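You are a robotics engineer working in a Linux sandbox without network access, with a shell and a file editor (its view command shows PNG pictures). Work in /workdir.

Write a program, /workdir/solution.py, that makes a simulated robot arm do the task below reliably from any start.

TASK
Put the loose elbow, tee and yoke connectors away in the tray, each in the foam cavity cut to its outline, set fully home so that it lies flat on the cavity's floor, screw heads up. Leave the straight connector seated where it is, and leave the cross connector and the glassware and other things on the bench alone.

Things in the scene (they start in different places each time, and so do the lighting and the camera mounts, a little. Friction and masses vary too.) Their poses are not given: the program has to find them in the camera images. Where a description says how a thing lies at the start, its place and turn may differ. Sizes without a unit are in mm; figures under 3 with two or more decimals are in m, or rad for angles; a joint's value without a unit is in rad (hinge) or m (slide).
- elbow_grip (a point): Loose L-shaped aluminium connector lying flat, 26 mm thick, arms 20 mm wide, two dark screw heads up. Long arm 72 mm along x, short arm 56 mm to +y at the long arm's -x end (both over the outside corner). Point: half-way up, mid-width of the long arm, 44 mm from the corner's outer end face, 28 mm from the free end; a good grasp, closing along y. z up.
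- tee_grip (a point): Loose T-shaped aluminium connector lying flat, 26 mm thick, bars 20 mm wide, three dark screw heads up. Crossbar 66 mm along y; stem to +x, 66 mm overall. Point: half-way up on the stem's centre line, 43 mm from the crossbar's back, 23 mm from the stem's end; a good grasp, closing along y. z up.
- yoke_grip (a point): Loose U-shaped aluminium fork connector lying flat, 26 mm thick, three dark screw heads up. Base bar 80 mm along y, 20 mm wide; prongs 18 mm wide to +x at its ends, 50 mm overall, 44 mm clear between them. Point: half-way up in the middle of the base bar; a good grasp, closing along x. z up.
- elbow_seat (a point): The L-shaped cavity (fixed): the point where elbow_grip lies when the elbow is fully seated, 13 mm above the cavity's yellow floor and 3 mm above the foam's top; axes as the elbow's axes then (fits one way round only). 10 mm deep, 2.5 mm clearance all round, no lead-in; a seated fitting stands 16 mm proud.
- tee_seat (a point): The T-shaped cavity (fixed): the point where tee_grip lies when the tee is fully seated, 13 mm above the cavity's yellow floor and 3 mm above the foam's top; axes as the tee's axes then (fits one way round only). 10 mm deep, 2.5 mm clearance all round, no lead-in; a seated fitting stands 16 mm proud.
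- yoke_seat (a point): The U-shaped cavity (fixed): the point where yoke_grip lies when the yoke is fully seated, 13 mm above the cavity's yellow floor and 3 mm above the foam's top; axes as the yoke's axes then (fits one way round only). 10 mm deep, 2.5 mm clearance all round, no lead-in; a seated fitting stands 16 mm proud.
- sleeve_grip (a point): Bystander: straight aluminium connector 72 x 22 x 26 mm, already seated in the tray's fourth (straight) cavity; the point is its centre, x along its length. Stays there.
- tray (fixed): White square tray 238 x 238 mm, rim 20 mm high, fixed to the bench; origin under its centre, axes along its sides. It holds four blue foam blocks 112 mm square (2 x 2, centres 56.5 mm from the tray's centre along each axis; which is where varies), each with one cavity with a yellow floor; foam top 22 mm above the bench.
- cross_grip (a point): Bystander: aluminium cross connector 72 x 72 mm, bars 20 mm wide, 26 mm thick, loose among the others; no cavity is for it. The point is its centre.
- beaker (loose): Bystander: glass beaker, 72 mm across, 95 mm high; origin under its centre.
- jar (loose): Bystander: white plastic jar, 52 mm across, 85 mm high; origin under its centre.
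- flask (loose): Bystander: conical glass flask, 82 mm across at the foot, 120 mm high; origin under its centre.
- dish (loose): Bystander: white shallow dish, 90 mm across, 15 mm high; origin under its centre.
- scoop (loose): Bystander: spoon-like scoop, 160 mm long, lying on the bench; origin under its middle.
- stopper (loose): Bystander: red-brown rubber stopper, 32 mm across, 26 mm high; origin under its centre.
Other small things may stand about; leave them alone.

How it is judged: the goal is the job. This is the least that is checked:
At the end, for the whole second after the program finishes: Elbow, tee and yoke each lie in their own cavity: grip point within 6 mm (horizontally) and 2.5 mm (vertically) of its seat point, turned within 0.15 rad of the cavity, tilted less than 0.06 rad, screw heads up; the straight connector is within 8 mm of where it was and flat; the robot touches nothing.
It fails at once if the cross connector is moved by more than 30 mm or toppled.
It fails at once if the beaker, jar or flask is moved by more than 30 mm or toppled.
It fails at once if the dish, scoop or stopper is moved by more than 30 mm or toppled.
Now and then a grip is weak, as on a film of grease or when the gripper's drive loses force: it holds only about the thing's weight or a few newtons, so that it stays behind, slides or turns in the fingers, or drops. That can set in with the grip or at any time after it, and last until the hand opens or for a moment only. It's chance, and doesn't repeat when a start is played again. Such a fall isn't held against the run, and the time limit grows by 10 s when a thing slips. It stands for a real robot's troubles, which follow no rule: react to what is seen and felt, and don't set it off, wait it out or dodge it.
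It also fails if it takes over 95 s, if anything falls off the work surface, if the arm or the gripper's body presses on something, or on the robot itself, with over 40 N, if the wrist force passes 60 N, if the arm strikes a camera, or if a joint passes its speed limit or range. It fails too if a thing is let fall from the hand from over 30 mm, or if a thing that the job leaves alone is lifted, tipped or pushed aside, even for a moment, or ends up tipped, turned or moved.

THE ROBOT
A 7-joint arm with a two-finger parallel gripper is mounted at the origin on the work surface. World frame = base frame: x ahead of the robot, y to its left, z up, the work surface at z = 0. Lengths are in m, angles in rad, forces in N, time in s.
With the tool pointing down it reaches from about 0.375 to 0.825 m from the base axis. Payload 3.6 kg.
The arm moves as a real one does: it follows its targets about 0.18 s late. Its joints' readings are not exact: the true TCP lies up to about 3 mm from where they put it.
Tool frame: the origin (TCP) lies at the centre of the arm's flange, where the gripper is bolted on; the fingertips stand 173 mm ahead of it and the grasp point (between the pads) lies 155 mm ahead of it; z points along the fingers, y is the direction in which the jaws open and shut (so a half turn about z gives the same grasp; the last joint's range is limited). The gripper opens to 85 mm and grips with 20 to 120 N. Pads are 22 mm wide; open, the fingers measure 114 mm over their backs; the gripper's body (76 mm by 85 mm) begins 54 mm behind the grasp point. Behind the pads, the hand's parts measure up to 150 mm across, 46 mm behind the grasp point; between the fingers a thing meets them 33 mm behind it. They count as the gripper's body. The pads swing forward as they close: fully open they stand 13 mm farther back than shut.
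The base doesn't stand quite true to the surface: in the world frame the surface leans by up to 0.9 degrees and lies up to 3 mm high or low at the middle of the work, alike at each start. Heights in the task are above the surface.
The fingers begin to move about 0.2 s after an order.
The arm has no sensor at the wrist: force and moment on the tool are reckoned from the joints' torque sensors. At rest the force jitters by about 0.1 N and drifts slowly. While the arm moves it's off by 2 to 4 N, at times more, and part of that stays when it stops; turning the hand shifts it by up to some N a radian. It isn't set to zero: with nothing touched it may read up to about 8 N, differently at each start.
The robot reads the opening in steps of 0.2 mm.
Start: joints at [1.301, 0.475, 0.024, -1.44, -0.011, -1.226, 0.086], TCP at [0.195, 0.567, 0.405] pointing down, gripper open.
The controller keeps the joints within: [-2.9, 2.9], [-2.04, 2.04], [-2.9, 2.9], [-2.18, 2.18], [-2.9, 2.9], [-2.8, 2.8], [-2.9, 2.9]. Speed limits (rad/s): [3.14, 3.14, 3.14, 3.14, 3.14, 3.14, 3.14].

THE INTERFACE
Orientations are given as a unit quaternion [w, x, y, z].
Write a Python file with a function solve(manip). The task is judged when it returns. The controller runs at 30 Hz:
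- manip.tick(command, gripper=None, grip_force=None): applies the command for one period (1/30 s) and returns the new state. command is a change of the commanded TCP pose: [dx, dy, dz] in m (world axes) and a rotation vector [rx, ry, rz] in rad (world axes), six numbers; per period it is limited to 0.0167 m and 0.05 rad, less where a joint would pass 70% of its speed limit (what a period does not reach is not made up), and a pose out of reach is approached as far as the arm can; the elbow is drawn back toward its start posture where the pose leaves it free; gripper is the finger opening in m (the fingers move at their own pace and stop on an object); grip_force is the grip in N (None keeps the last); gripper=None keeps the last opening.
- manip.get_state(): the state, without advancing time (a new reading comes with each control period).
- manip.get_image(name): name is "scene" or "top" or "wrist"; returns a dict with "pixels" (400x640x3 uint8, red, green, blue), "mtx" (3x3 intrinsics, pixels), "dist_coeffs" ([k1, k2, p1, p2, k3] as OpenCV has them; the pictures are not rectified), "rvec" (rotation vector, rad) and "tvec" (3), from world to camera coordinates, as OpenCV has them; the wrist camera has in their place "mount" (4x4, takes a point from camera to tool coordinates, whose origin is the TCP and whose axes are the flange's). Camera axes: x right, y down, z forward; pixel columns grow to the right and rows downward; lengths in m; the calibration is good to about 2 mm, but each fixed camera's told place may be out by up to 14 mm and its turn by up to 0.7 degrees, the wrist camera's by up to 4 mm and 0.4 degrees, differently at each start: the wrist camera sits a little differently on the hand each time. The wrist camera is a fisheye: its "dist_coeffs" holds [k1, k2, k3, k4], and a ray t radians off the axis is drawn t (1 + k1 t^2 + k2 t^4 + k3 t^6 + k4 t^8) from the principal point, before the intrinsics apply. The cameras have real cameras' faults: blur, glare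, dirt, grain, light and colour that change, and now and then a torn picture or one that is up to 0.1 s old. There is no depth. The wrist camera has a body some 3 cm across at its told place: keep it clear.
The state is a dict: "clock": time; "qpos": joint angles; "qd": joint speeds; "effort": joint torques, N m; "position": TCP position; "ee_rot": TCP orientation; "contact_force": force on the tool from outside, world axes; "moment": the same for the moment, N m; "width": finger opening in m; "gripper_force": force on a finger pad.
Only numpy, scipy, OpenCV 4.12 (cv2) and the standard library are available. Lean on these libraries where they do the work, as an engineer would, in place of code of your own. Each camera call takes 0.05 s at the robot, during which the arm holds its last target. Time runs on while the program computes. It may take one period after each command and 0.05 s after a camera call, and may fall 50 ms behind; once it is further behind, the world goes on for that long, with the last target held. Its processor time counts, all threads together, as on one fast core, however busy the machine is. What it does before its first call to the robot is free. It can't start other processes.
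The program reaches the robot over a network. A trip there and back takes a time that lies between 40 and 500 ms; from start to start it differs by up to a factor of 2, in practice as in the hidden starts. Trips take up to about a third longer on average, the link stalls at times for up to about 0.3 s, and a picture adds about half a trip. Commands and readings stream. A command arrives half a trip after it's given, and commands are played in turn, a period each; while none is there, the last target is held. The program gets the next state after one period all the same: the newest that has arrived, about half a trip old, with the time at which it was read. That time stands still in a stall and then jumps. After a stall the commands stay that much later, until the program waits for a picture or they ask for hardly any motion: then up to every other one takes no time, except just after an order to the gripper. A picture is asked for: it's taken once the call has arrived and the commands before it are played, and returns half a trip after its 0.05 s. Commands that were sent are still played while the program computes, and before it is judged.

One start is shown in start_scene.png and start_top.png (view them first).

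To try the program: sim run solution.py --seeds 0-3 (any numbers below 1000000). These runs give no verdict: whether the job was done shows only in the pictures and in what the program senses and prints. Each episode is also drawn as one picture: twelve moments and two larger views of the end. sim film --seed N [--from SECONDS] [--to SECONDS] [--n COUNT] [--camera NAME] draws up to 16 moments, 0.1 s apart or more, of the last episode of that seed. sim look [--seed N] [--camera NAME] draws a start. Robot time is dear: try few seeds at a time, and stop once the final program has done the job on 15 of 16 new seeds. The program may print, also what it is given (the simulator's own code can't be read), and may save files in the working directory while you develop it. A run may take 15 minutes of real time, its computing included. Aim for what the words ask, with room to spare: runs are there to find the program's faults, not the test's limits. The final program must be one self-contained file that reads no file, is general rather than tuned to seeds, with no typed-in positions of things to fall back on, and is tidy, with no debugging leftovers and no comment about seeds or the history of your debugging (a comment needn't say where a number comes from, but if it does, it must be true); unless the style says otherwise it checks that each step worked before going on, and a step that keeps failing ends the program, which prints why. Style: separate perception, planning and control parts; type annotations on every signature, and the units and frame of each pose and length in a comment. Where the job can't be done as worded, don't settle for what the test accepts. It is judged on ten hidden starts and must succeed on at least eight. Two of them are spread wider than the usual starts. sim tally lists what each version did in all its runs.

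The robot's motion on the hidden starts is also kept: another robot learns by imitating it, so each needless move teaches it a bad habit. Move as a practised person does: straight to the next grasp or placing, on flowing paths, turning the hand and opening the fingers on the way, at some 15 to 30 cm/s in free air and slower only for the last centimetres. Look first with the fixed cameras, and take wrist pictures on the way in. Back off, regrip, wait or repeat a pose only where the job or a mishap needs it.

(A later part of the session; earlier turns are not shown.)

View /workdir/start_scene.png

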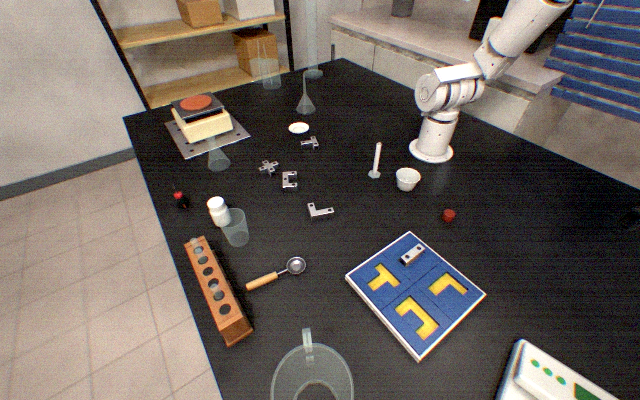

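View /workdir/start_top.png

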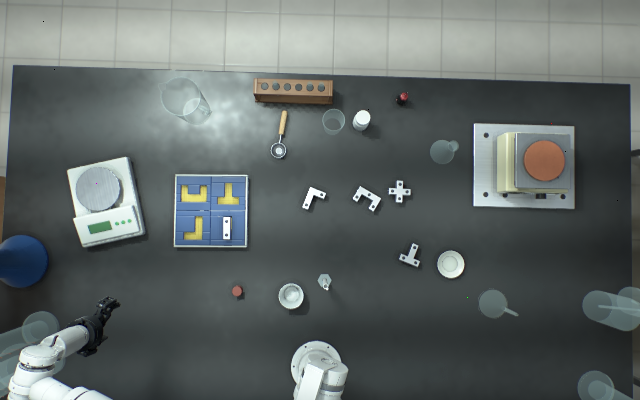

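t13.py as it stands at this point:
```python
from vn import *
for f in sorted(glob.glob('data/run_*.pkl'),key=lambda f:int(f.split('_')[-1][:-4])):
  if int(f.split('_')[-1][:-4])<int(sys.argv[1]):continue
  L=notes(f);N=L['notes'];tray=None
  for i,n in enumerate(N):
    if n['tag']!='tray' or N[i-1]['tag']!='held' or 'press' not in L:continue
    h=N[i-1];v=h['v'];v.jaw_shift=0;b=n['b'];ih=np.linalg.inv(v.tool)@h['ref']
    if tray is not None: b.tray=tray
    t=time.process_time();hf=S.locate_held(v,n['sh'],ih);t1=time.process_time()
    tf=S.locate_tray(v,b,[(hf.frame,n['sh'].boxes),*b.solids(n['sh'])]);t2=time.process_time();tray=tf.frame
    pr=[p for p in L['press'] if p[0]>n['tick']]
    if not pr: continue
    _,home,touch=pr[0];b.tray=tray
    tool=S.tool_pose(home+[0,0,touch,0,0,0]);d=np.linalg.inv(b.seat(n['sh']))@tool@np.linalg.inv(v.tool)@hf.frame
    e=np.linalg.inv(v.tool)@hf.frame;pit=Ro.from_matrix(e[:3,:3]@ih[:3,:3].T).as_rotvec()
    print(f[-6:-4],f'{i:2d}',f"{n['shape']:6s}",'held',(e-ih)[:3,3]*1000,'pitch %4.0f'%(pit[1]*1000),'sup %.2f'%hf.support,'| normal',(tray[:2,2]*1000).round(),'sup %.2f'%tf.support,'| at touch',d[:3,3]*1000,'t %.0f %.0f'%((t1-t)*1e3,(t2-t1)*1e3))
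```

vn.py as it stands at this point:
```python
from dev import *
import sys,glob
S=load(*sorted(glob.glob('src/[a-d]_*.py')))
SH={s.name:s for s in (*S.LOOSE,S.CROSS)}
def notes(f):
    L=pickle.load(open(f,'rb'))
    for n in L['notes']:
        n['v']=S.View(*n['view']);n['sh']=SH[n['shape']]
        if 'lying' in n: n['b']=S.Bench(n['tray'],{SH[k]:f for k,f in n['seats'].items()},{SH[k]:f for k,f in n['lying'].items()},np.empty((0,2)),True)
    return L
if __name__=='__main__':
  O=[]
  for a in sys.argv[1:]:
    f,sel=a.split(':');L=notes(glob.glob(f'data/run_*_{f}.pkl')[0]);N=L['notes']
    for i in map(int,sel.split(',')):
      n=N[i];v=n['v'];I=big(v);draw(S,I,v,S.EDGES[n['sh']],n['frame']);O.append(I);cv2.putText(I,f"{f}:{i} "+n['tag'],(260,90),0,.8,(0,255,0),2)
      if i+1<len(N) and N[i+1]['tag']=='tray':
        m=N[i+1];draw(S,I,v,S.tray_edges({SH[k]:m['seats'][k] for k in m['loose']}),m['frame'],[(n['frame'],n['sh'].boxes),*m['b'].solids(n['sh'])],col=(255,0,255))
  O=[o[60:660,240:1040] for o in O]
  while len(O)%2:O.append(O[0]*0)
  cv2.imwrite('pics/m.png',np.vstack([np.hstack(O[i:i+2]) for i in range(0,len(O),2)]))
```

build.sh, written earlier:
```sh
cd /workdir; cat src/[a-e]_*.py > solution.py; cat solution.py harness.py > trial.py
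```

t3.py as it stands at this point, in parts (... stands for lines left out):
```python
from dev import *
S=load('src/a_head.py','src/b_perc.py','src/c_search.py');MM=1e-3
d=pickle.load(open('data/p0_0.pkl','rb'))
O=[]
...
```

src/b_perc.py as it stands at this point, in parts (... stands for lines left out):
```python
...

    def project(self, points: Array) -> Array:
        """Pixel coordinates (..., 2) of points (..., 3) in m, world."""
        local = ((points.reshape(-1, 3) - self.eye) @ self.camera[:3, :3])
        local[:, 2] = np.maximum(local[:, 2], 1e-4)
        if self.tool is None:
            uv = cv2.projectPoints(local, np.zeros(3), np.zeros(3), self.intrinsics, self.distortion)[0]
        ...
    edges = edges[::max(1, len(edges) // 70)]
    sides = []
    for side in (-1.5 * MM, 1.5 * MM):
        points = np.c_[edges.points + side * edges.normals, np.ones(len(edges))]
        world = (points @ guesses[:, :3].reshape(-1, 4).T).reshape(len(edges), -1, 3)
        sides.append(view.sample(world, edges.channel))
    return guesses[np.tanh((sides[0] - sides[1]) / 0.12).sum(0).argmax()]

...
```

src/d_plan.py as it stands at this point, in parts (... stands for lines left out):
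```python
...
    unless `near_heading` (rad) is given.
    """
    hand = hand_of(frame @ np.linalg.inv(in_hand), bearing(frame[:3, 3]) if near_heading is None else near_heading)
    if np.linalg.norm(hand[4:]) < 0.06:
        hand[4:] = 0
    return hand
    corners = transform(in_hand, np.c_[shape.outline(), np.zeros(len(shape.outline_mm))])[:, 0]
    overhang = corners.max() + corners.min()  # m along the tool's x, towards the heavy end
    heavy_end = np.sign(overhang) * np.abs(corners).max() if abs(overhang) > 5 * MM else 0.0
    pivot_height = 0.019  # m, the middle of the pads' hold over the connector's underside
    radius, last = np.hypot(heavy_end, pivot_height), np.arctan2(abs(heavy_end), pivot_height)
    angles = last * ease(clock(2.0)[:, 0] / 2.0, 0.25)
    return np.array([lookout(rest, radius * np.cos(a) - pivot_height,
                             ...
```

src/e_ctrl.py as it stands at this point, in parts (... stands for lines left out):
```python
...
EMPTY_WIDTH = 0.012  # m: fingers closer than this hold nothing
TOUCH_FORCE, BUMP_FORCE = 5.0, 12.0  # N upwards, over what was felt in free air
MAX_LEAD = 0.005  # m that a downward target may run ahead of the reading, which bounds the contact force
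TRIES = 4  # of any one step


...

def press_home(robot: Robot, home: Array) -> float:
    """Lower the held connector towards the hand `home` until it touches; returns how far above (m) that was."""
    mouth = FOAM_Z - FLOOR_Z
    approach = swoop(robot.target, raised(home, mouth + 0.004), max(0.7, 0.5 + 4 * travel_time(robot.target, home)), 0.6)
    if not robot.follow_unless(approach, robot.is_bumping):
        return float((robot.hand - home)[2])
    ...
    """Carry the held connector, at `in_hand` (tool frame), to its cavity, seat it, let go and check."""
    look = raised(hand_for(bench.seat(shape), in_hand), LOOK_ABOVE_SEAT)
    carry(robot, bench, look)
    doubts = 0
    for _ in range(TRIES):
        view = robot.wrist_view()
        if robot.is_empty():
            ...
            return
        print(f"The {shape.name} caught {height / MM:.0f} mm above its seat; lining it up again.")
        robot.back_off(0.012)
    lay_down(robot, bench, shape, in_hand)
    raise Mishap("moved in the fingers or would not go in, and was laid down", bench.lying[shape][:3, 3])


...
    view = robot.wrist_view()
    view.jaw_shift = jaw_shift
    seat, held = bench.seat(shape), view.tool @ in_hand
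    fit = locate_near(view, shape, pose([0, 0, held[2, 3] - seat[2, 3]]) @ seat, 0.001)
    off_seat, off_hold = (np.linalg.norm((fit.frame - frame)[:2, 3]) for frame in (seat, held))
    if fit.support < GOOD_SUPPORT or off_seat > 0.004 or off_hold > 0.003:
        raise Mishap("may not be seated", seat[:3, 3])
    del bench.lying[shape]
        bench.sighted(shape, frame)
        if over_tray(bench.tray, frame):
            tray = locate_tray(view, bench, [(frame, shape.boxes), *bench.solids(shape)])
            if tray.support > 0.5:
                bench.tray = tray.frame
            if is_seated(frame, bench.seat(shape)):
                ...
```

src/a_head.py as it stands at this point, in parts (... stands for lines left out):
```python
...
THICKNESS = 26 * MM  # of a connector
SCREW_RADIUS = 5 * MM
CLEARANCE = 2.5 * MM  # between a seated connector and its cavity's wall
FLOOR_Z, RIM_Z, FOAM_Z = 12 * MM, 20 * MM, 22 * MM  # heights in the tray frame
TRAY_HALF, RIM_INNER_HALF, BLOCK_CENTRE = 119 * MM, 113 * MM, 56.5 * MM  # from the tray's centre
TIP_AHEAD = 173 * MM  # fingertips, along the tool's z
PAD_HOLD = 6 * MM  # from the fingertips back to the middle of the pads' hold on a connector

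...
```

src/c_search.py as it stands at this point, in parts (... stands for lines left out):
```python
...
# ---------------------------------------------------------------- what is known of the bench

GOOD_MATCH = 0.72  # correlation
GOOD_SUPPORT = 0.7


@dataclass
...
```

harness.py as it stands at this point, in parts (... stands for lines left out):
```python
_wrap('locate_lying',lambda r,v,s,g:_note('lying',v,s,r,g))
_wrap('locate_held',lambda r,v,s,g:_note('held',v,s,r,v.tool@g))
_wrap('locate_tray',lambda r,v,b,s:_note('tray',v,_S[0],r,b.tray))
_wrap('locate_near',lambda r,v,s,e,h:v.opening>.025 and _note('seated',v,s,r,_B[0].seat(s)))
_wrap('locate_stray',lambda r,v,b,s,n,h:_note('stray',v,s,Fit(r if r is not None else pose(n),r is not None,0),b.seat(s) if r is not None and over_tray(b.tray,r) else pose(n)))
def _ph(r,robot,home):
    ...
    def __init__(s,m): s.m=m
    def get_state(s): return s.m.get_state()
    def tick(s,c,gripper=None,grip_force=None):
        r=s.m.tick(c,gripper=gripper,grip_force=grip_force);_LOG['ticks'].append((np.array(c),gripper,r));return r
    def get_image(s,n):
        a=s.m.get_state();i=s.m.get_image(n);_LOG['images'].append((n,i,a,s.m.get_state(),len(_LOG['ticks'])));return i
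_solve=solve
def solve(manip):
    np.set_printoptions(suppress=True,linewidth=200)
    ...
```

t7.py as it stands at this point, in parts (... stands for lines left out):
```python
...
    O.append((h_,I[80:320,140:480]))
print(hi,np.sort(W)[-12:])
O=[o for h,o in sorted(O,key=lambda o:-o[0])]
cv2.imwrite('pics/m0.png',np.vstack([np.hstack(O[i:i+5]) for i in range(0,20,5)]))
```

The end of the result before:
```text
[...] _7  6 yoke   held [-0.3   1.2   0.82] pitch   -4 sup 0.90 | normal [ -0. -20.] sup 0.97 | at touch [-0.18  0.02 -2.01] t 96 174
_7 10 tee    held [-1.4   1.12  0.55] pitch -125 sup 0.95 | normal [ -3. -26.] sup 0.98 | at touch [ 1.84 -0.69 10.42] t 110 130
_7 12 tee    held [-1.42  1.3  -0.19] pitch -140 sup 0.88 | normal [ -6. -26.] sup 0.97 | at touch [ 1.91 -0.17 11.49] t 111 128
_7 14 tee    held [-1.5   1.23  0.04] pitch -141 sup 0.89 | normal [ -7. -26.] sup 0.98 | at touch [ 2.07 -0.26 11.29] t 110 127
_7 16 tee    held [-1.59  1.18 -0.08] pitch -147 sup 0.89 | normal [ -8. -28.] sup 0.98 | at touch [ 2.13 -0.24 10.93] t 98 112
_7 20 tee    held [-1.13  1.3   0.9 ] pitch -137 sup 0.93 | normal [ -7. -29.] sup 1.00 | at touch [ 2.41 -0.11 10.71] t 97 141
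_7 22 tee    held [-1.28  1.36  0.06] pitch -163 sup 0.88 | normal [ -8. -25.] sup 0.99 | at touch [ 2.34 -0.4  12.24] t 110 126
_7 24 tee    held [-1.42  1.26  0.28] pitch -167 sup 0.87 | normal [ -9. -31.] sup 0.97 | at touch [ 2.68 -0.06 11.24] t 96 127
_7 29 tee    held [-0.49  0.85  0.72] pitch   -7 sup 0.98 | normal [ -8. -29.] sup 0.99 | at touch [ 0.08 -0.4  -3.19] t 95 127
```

```bash
cd /workdir; python3 - <<'E'
s=open('src/b_perc.py').read()
s=s.replace("""        local = ((points.reshape(-1, 3) - self.eye) @ self.camera[:3, :3])
""","""        local = cv2.transform(points.reshape(-1, 1, 3), np.linalg.inv(self.camera)[:3])[:, 0]
""")
s=s.replace("""        points = np.c_[edges.points + side * edges.normals, np.ones(len(edges))]
        world = (points @ guesses[:, :3].reshape(-1, 4).T).reshape(len(edges), -1, 3)
""","""        points = np.c_[edges.points + side * edges.normals, np.ones(len(edges))]
        world = cv2.gemm(points, guesses[:, :3].reshape(-1, 4), 1, None, 0, flags=cv2.GEMM_2_T).reshape(len(edges), -1, 3)
""")
open('src/b_perc.py','w').write(s)
s=open('src/d_plan.py').read()
s=s.replace("np.linalg.norm(hand[4:]) < 0.06","np.linalg.norm(hand[4:]) < 0.08")
s=s.replace("""    pivot_height = 0.019  # m, the middle of the pads' hold over the connector's underside
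""","""    pivot_height = THICKNESS / 2 + PAD_HOLD  # m, over the connector's underside
""")
open('src/d_plan.py','w').write(s)
s=open('src/e_ctrl.py').read()
a=s.index("    doubts = 0\n");b=s.index("    lay_down(robot, bench, shape, in_hand)\n")
s=s[:a]+'''    doubts = catches = 0
    while doubts < 3 and catches < 3:
        view = robot.wrist_view()
        if robot.is_empty():
            raise Mishap("slipped out of the fingers", robot.hand[:3])
        held = locate_held(view, shape, in_hand)
        tray = locate_tray(view, bench, [(held.frame, shape.boxes), *bench.solids(shape)])
        seen_in_hand = np.linalg.inv(view.tool) @ held.frame
        if min(held.support, tray.support) < FAIR_SUPPORT or tilt_of(held.frame) > MAX_LEAN:
            doubts += 1
            continue
        bench.tray = tray.frame
        home = hand_for(bench.seat(shape), seen_in_hand, look[3])
        height = press_home(robot, home)
        if robot.is_empty():
            raise Mishap("slipped out of the fingers", home[:3])
        if height < DEPTH / 2:
            robot.step(raised(robot.target, max(0.0, (robot.hand - robot.target)[2] - 0.0015)))
            robot.let_go()
            check_seated(robot, bench, shape, seen_in_hand, view.jaw_shift)
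            return
        print(f"The {shape.name} caught {height / MM:.0f} mm above its seat; lining it up again.")
        catches += 1
        # Touching the foam early means that it has slid down the pads.
        in_hand = pose([0, 0, np.clip(height - DEPTH, 0, 0.008)]) @ seen_in_hand
        robot.back_off(0.012)
'''+s[b:]
s=s.replace("    mouth = FOAM_Z - FLOOR_Z\n","").replace("raised(home, mouth +","raised(home, DEPTH +").replace("> mouth","> DEPTH")
s=s.replace("locate_near(view, shape, pose([0, 0, held[2, 3] - seat[2, 3]]) @ seat, 0.001)","locate_level(view, shape, pose([0, 0, held[2, 3] - seat[2, 3]]) @ seat)")
s=s.replace("if fit.support < GOOD_SUPPORT or off_seat","if fit.support < FAIR_SUPPORT or off_seat").replace("tray.support > 0.5","tray.support > FAIR_SUPPORT")
s=s.replace("TRIES = 4  # of any one step","MAX_LEAN = 0.3  # rad: a connector that has turned further in the fingers is taken afresh\nTRIES = 4  # grasps of one connector")
open('src/e_ctrl.py','w').write(s)
s=open('src/a_head.py').read()
s=s.replace("# heights in the tray frame\n","# heights in the tray frame\nDEPTH = FOAM_Z - FLOOR_Z  # of a cavity\n");open('src/a_head.py','w').write(s)
s=open('src/c_search.py').read()
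s=s.replace("GOOD_SUPPORT = 0.7\n","GOOD_SUPPORT, FAIR_SUPPORT = 0.7, 0.58  # for a thing in full view, and for one partly behind the hand\n");open('src/c_search.py','w').write(s)
s=open('harness.py').read()
s=s.replace("_wrap('locate_near',lambda r,v,s,e,h:v.opening>.025 and _note(","_wrap('locate_level',lambda r,v,s,e:_note(")
s=s.replace("_LOG['ticks'].append((np.array(c),gripper,r));return r","""_LOG['ticks'].append((np.array(c),gripper,r))
        T=_LOG['ticks']
        if len(T)>2 and T[-2][2]['gripper_force']>18>=r['gripper_force'] and [t[1] for t in T if t[1] is not None][-1]==0: print(f'   {r["clock"]:5.1f} GRIP DIP')
        return r""")
open('harness.py','w').write(s)
E
OMP_NUM_THREADS=1 python3 t13.py 7 | tail -3; sh build.sh; sim run trial.py --seeds 6,11,18,16,68,12
```

```text
_7 22 tee    held [-1.28  1.36  0.06] pitch -163 sup 0.88 | normal [ -8. -25.] sup 0.99 | at touch [ 2.34 -0.4  12.24] t 22 28
_7 24 tee    held [-1.42  1.26  0.28] pitch -167 sup 0.87 | normal [ -9. -31.] sup 0.97 | at touch [ 2.68 -0.06 11.24] t 19 29
_7 29 tee    held [-0.49  0.85  0.72] pitch   -7 sup 0.98 | normal [ -8. -29.] sup 0.99 | at touch [ 0.08 -0.4  -3.19] t 23 31
seed 6: ran (37.63 s, 0.92 s of it while the program computed)
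  peaks (forces smoothed over 0.04 s; joint_speed as a share of its limit): {'wrist_N': 16.3, 'joint_speed': 0.56}
  printed:
      job elbow [0]
         4.7 lying elbow  d [ 5.1 -7.6  0.3] r [-8. 16.  8.] sup 0.99 spr 0.46
         9.6 held  elbow  d [-2.9 -0.8  0.1] r [-0. 39. -5.] sup 0.96 spr 0.59
         9.6 tray  elbow  d [-2.2 -0.5  8.4] r [22. -5. -4.] sup 0.94 spr 0.07
             touch -2.0 mouth err [-0.7  0.7] end [0.  0.4] q7 0.76
        13.1 seatedelbow  d [ 0.5 -0.1 -2.5] r [-3.  1.  4.] sup 0.80 spr 0.50
    The elbow is seated.
      job yoke [0]
        16.0 lying yoke   d [-1.8 -0.9  2.5] r [ 10.   7. -31.] sup 1.00 spr 0.28
        20.7 held  yoke   d [0.8 0.3 1.4] r [20.  1. -1.] sup 0.98 spr 0.36
        20.7 tray  yoke   d [ 1.1 -1.4  0.2] r [-11.   1.  -0.] sup 0.88 spr 0.09
             touch -0.1 mouth err [0.1 0.4] end [-0.   0.1] q7 -0.89
        23.9 seatedyoke   d [-0.1 -0.4 -1.2] r [13.  4. -2.] sup 0.91 spr 0.29
    The yoke is seated.
      job tee [1]
        26.4 lying tee    d [ 2.2 -2.2  5. ] r [ -1. -11.  37.] sup 0.99 spr 0.28
        31.5 held  tee    d [0.1 0.7 0.1] r [ -0. -12. -19.] sup 0.91 spr 0.28
        31.5 tray  tee    d [1.  2.1 0.1] r [2. 0. 1.] sup 0.95 spr 0.13
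             touch -1.1 mouth err [-0.3  1. ] end [ 0.3 -0.4] q7 -2.29
        35.1 seatedtee    d [-0.   0.1 -0.9] r [ 0. -8. -5.] sup 0.98 spr 0.24
    The tee is seated.
    data/run_4144_8.pkl
seed 11: ran (41.64 s, 0.83 s of it while the program computed)
  peaks (forces smoothed over 0.04 s; joint_speed as a share of its limit): {'wrist_N': 21.11, 'joint_speed': 0.24}
  printed:
      job elbow [0]
         5.5 lying elbow  d [-16.3  10.   -1.2] r [ -9.  15. -17.] sup 0.99 spr 0.75
        10.7 held  elbow  d [ 0.5 -1.8  0. ] r [ 0. 18. -7.] sup 0.82 spr 0.61
        10.7 tray  elbow  d [-4.  -7.2  8.6] r [-12.   4.   3.] sup 0.99 spr 0.32
             touch -3.2 mouth err [0.3 0.2] end [0.2 0.2] q7 0.93
        14.7 seatedelbow  d [ 0.4  0.3 -3.3] r [ -0.  -2. -10.] sup 0.90 spr 0.50
    The elbow is seated.
      job yoke [0]
        17.6 lying yoke   d [ 5.8 -5.   0.1] r [ 2. -3.  1.] sup 0.99 spr 0.27
        22.4 held  yoke   d [0.9 0.5 1.5] r [3. 4. 3.] sup 0.85 spr 0.37
        22.4 tray  yoke   d [ 4.8 -3.5 -2.8] r [ 19. -10.  -6.] sup 0.92 spr 0.10
             touch -0.7 mouth err [0.2 0.6] end [0.3 0.4] q7 -0.39
        26.0 seatedyoke   d [ 0.3 -0.  -1.9] r [3. 4. 5.] sup 0.68 spr 0.29
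    The yoke is seated.
      job tee [0]
        29.9 lying tee    d [-6.8 -3.1 -1.3] r [ 2. 20. 29.] sup 0.90 spr 0.49
        31.7 GRIP DIP
        35.5 held  tee    d [ 1.3 -1.3 -0.3] r [ -0. -69.   2.] sup 0.96 spr 0.70
        35.5 tray  tee    d [-5.2  4.8 -1. ] r [-3.  3. -1.] sup 0.86 spr 0.15
             touch 3.3 mouth err [ 0.2 -0.3] end [ 0.5 -0.3] q7 1.17
        38.9 seatedtee    d [ 1.7 -0.7  1.2] r [ 4. -2. -8.] sup 0.94 spr 0.43
    The tee is seated.
    data/run_35386_10.pkl
seed 18: ran (38.63 s, 0.87 s of it while the program computed)
  peaks (forces smoothed over 0.04 s; joint_speed as a share of its limit): {'wrist_N': 18.49, 'joint_speed': 0.52}
  printed:
      job elbow [1]
         5.5 lying elbow  d [ 3.2 11.7  3.4] r [-0. -9.  8.] sup 1.00 spr 0.25
        11.3 held  elbow  d [ 0.5  0.8 -1.2] r [  4. -49.   7.] sup 0.93 spr 0.32
        11.3 tray  elbow  d [1.4 4.4 2.3] r [14. -5. -2.] sup 0.87 spr 0.24
             touch 1.7 mouth err [-0.1  0.1] end [-0.  -0.1] q7 -2.66
        14.8 seatedelbow  d [-1.  -0.2  0.4] r [ 6. -6.  3.] sup 0.94 spr 0.26
    The elbow is seated.
      job tee [0]
        17.8 lying tee    d [-5.1 -3.6 -3. ] r [ -2.  10. -44.] sup 1.00 spr 0.47
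        22.6 held  tee    d [-1.1 -0.2  0. ] r [-1. 38.  0.] sup 0.98 spr 0.61
        22.6 tray  tee    d [-3.4  0.4  1.4] r [  4. -10.   0.] sup 0.94 spr 0.20
             touch -2.5 mouth err [-0.4 -0.2] end [-0.3 -0. ] q7 0.06
        26.0 seatedtee    d [ 0.4 -0.3 -2. ] r [3. 2. 1.] sup 0.84 spr 0.52
    The tee is seated.
      job yoke [0]
        28.4 lying yoke   d [ 1.3  1.4 -0.6] r [19.  8.  3.] sup 1.00 spr 0.28
        32.6 held  yoke   d [0.1 0.1 1.3] r [14.  4. -7.] sup 0.93 spr 0.35
        32.6 tray  yoke   d [ 1.9 -2.9 -1.1] r [-1.  9. -2.] sup 0.96 spr 0.27
             touch 0.4 mouth err [-0.4  0.1] end [0.5 0.3] q7 -1.18
        36.0 seatedyoke   d [ 0.9 -0.  -0. ] r [-2.  8.  8.] sup 0.91 spr 0.30
    The yoke is seated.
    data/run_28234_9.pkl
seed 16: ran (43.43 s, 1.18 s of it while the program computed)
  peaks (forces smoothed over 0.04 s; joint_speed as a share of its limit): {'wrist_N': 21.04, 'joint_speed': 0.51}
  printed:
      job tee [0]
         5.4 lying tee    d [ -1.4 -18.4   2. ] r [-1. -3. 19.] sup 1.00 spr 0.44
         7.2 GRIP DIP
    The tee slipped out of the fingers; looking for it.
         9.1 stray tee    d [   1.    -0.4 -179.2] r [ -38.   20. 2503.] sup 1.00 spr 0.00
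      job tee [0]
        10.7 lying tee    d [0.2 0.9 1.2] r [ -4. -14.  -5.] sup 0.99 spr 0.42
        16.0 held  tee    d [-1.3  0.6  0. ] r [-1. 11. -9.] sup 0.98 spr 0.64
        16.0 tray  tee    d [-9.1  0.2  6.6] r [11. -7.  5.] sup 0.95 spr 0.13
             touch -2.5 mouth err [-0.6 -0.4] end [0.3 0. ] q7 0.30
        19.4 seatedtee    d [ 0.4 -0.2 -2.5] r [ 7.  1. -0.] sup 0.92 spr 0.47
    The tee is seated.
      job elbow [0]
        21.7 lying elbow  d [-6.5  3.2  1.6] r [ 3.  3. 57.] sup 1.00 spr 0.62
        25.9 held  elbow  d [-0.3  0.4 -0.1] r [ 0. -0.  9.] sup 0.82 spr 0.62
        25.9 tray  elbow  d [ 0.4  0.5 -2. ] r [-3.  1.  4.] sup 0.94 spr 0.26
             touch 0.3 mouth err [-0.1 -0. ] end [ 0.1 -0. ] q7 0.52
        29.1 seatedelbow  d [-0.3 -0.2 -0.3] r [5. 2. 7.] sup 0.91 spr 0.48
    The elbow is seated.
      job yoke [0]
        32.0 lying yoke   d [-5.9 -3.8  0.1] r [-14.  -1. -20.] sup 0.96 spr 0.29
        36.3 held  yoke   d [-1.5 -0.   0.9] r [ 5.  1. -9.] sup 0.83 spr 0.42
        36.3 tray  yoke   d [ 1.5 -5.  -0.5] r [10.  1. -3.] sup 0.96 spr 0.22
             touch -2.4 mouth err [0.1 0.7] end [-0.1 -0. ] q7 -0.96
        40.8 seatedyoke   d [-0.3 -0.2 -3.1] r [-3.  3. -4.] sup 0.61 spr 0.33
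    The yoke is seated.
    data/run_33953_11.pkl
seed 68: ran (40.66 s, 0.83 s of it while the program computed)
  peaks (forces smoothed over 0.04 s; joint_speed as a share of its limit): {'wrist_N': 25.2, 'joint_speed': 0.53}
  printed:
      job elbow [0]
         5.3 lying elbow  d [-20.9  14.5  -0.9] r [-3.  7. 20.] sup 0.95 spr 0.92
        10.6 held  elbow  d [-0.5  0.6  0.4] r [-0. 23. 10.] sup 0.84 spr 0.61
        10.6 tray  elbow  d [ 0.1 -2.4  7.9] r [ 8. -6.  2.] sup 0.87 spr 0.25
             touch -2.6 mouth err [ 0. -0.] end [ 0.2 -0. ] q7 0.42
        14.5 seatedelbow  d [-0.1 -0.3 -3. ] r [3. 7. 2.] sup 0.94 spr 0.48
    The elbow is seated.
      job tee [0]
        18.0 lying tee    d [-2.6 -0.1  3.8] r [-2. 15. 25.] sup 0.95 spr 0.48
        23.3 held  tee    d [-0.4  0.4  0.2] r [ 0. -1.  7.] sup 0.95 spr 0.64
        23.3 tray  tee    d [-0.6  0.   0.6] r [ 3. -5. -2.] sup 0.92 spr 0.14
             touch -2.6 mouth err [ 0. -0.] end [ 0.1 -0. ] q7 0.27
        27.2 seatedtee    d [ 0.1 -0.3 -2.8] r [ 6.  6. -3.] sup 0.90 spr 0.47
    The tee is seated.
      job yoke [1]
        29.7 lying yoke   d [-1.6 -0.8  4.2] r [-17.   1.  -1.] sup 1.00 spr 0.28
        34.2 held  yoke   d [ 0.2  0.4 -0.7] r [11.  4.  9.] sup 0.97 spr 0.34
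        34.2 tray  yoke   d [ 0.9  0.7 -0.8] r [ 1.  7. -1.] sup 1.00 spr 0.14
             touch -0.7 mouth err [-0.4  0.2] end [ 0.1 -0.1] q7 2.00
        38.0 seatedyoke   d [ 0.4 -0.1 -2.1] r [-2.  3.  4.] sup 0.91 spr 0.27
    The yoke is seated.
    data/run_60490_12.pkl
seed 12: ran (39.46 s, 0.85 s of it while the program computed)
  peaks (forces smoothed over 0.04 s; joint_speed as a share of its limit): {'wrist_N': 24.45, 'joint_speed': 0.47}
  printed:
      job elbow [0]
         5.2 lying elbow  d [ -0.8 -12.5  -0.3] r [13.  3.  0.] sup 0.99 spr 0.50
        10.5 held  elbow  d [ 0.1  0.3 -0.2] r [ 1.  9. -3.] sup 0.88 spr 0.62
        10.5 tray  elbow  d [-5.5  3.2  7.7] r [ 8. -2. 11.] sup 0.93 spr 0.29
             touch 0.8 mouth err [-0.1 -0.2] end [ 0.3 -0.2] q7 0.71
        13.7 seatedelbow  d [-0.2 -0.5  0. ] r [4. 6. 3.] sup 0.94 spr 0.49
    The elbow is seated.
      job yoke [1]
        16.4 lying yoke   d [4.6 1.2 5.7] r [-12.  -6.  22.] sup 1.00 spr 0.29
        20.9 held  yoke   d [ 0.4 -0.  -0.7] r [21.  2. 15.] sup 0.94 spr 0.35
        20.9 tray  yoke   d [ 0.2 -1.1  1.2] r [ 5. -4. -4.] sup 0.97 spr 0.09
             touch -1.8 mouth err [-0.6  0.3] end [-0.2 -0.2] q7 2.40
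        24.4 seatedyoke   d [ 0.5  0.1 -3.3] r [  4.   1. -13.] sup 0.85 spr 0.27
    The yoke is seated.
      job tee [1]
        27.6 lying tee    d [ 1.5 -4.5  2.2] r [-9.  3. -2.] sup 1.00 spr 0.28
        33.2 held  tee    d [-0.7 -0.3  0.4] r [-3. -1. -3.] sup 0.93 spr 0.28
        33.2 tray  tee    d [-1.3 -2.  -0.4] r [-4.  2.  1.] sup 0.97 spr 0.22
             touch -0.5 mouth err [0.3 0.5] end [ 0.4 -0.3] q7 -2.34
        36.9 seatedtee    d [ 0.1 -0.7 -0.9] r [-6.  2. -9.] sup 0.96 spr 0.24
    The tee is seated.
    data/run_22164_13.pkl
seed 6 drawn, picture: /workdir/pics/film_13_6.png
seed 11 drawn, picture: /workdir/pics/film_13_11.png
seed 12 drawn, picture: /workdir/pics/film_13_12.png
seed 16 drawn, picture: /workdir/pics/film_13_16.png
seed 18 drawn, picture: /workdir/pics/film_13_18.png
seed 68 drawn, picture: /workdir/pics/film_13_68.png
6 run
```

View /workdir/pics/film_13_16.png

```bash
cd /workdir; python3 vn.py 11:9,11,13 10:7,9,11; cat > plot.py <<'E'
from vn import *
L=notes(glob.glob(f'data/run_*_{sys.argv[1]}.pkl')[0]);T=L['ticks']
t=np.array([x[2]['clock'] for x in T]);P=np.array([x[2]['position']+Ro.from_quat(x[2]['ee_rot'],scalar_first=True).apply([0,0,.173]) for x in T])
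v=np.r_[0,0,np.linalg.norm(P[4:]-P[:-4],axis=1)/(t[4:]-t[:-4]+1e-6),0,0]
I=np.full((700,1800,3),255,np.uint8);k=1750/t[-1]
for y,c in((P[:,2]*1500,(255,0,0)),(v*1000+350,(0,0,255)),(np.array([x[2]['width'] for x in T])*1500+200,(0,150,0)),(np.array([x[2]['contact_force'][2] for x in T])*4+280,(0,0,0))):
    cv2.polylines(I,[np.c_[t*k,690-y].astype(np.int32)],False,c,1,cv2.LINE_AA)
for s in range(0,int(t[-1]),2): cv2.putText(I,str(s),(int(s*k),698),0,.4,(0,0,0))
cv2.line(I,(0,340),(1800,340),(200,200,255));cv2.imwrite('pics/m0.png',I)
E
python3 plot.py 11
```

View /workdir/pics/m.png

View /workdir/pics/m0.png

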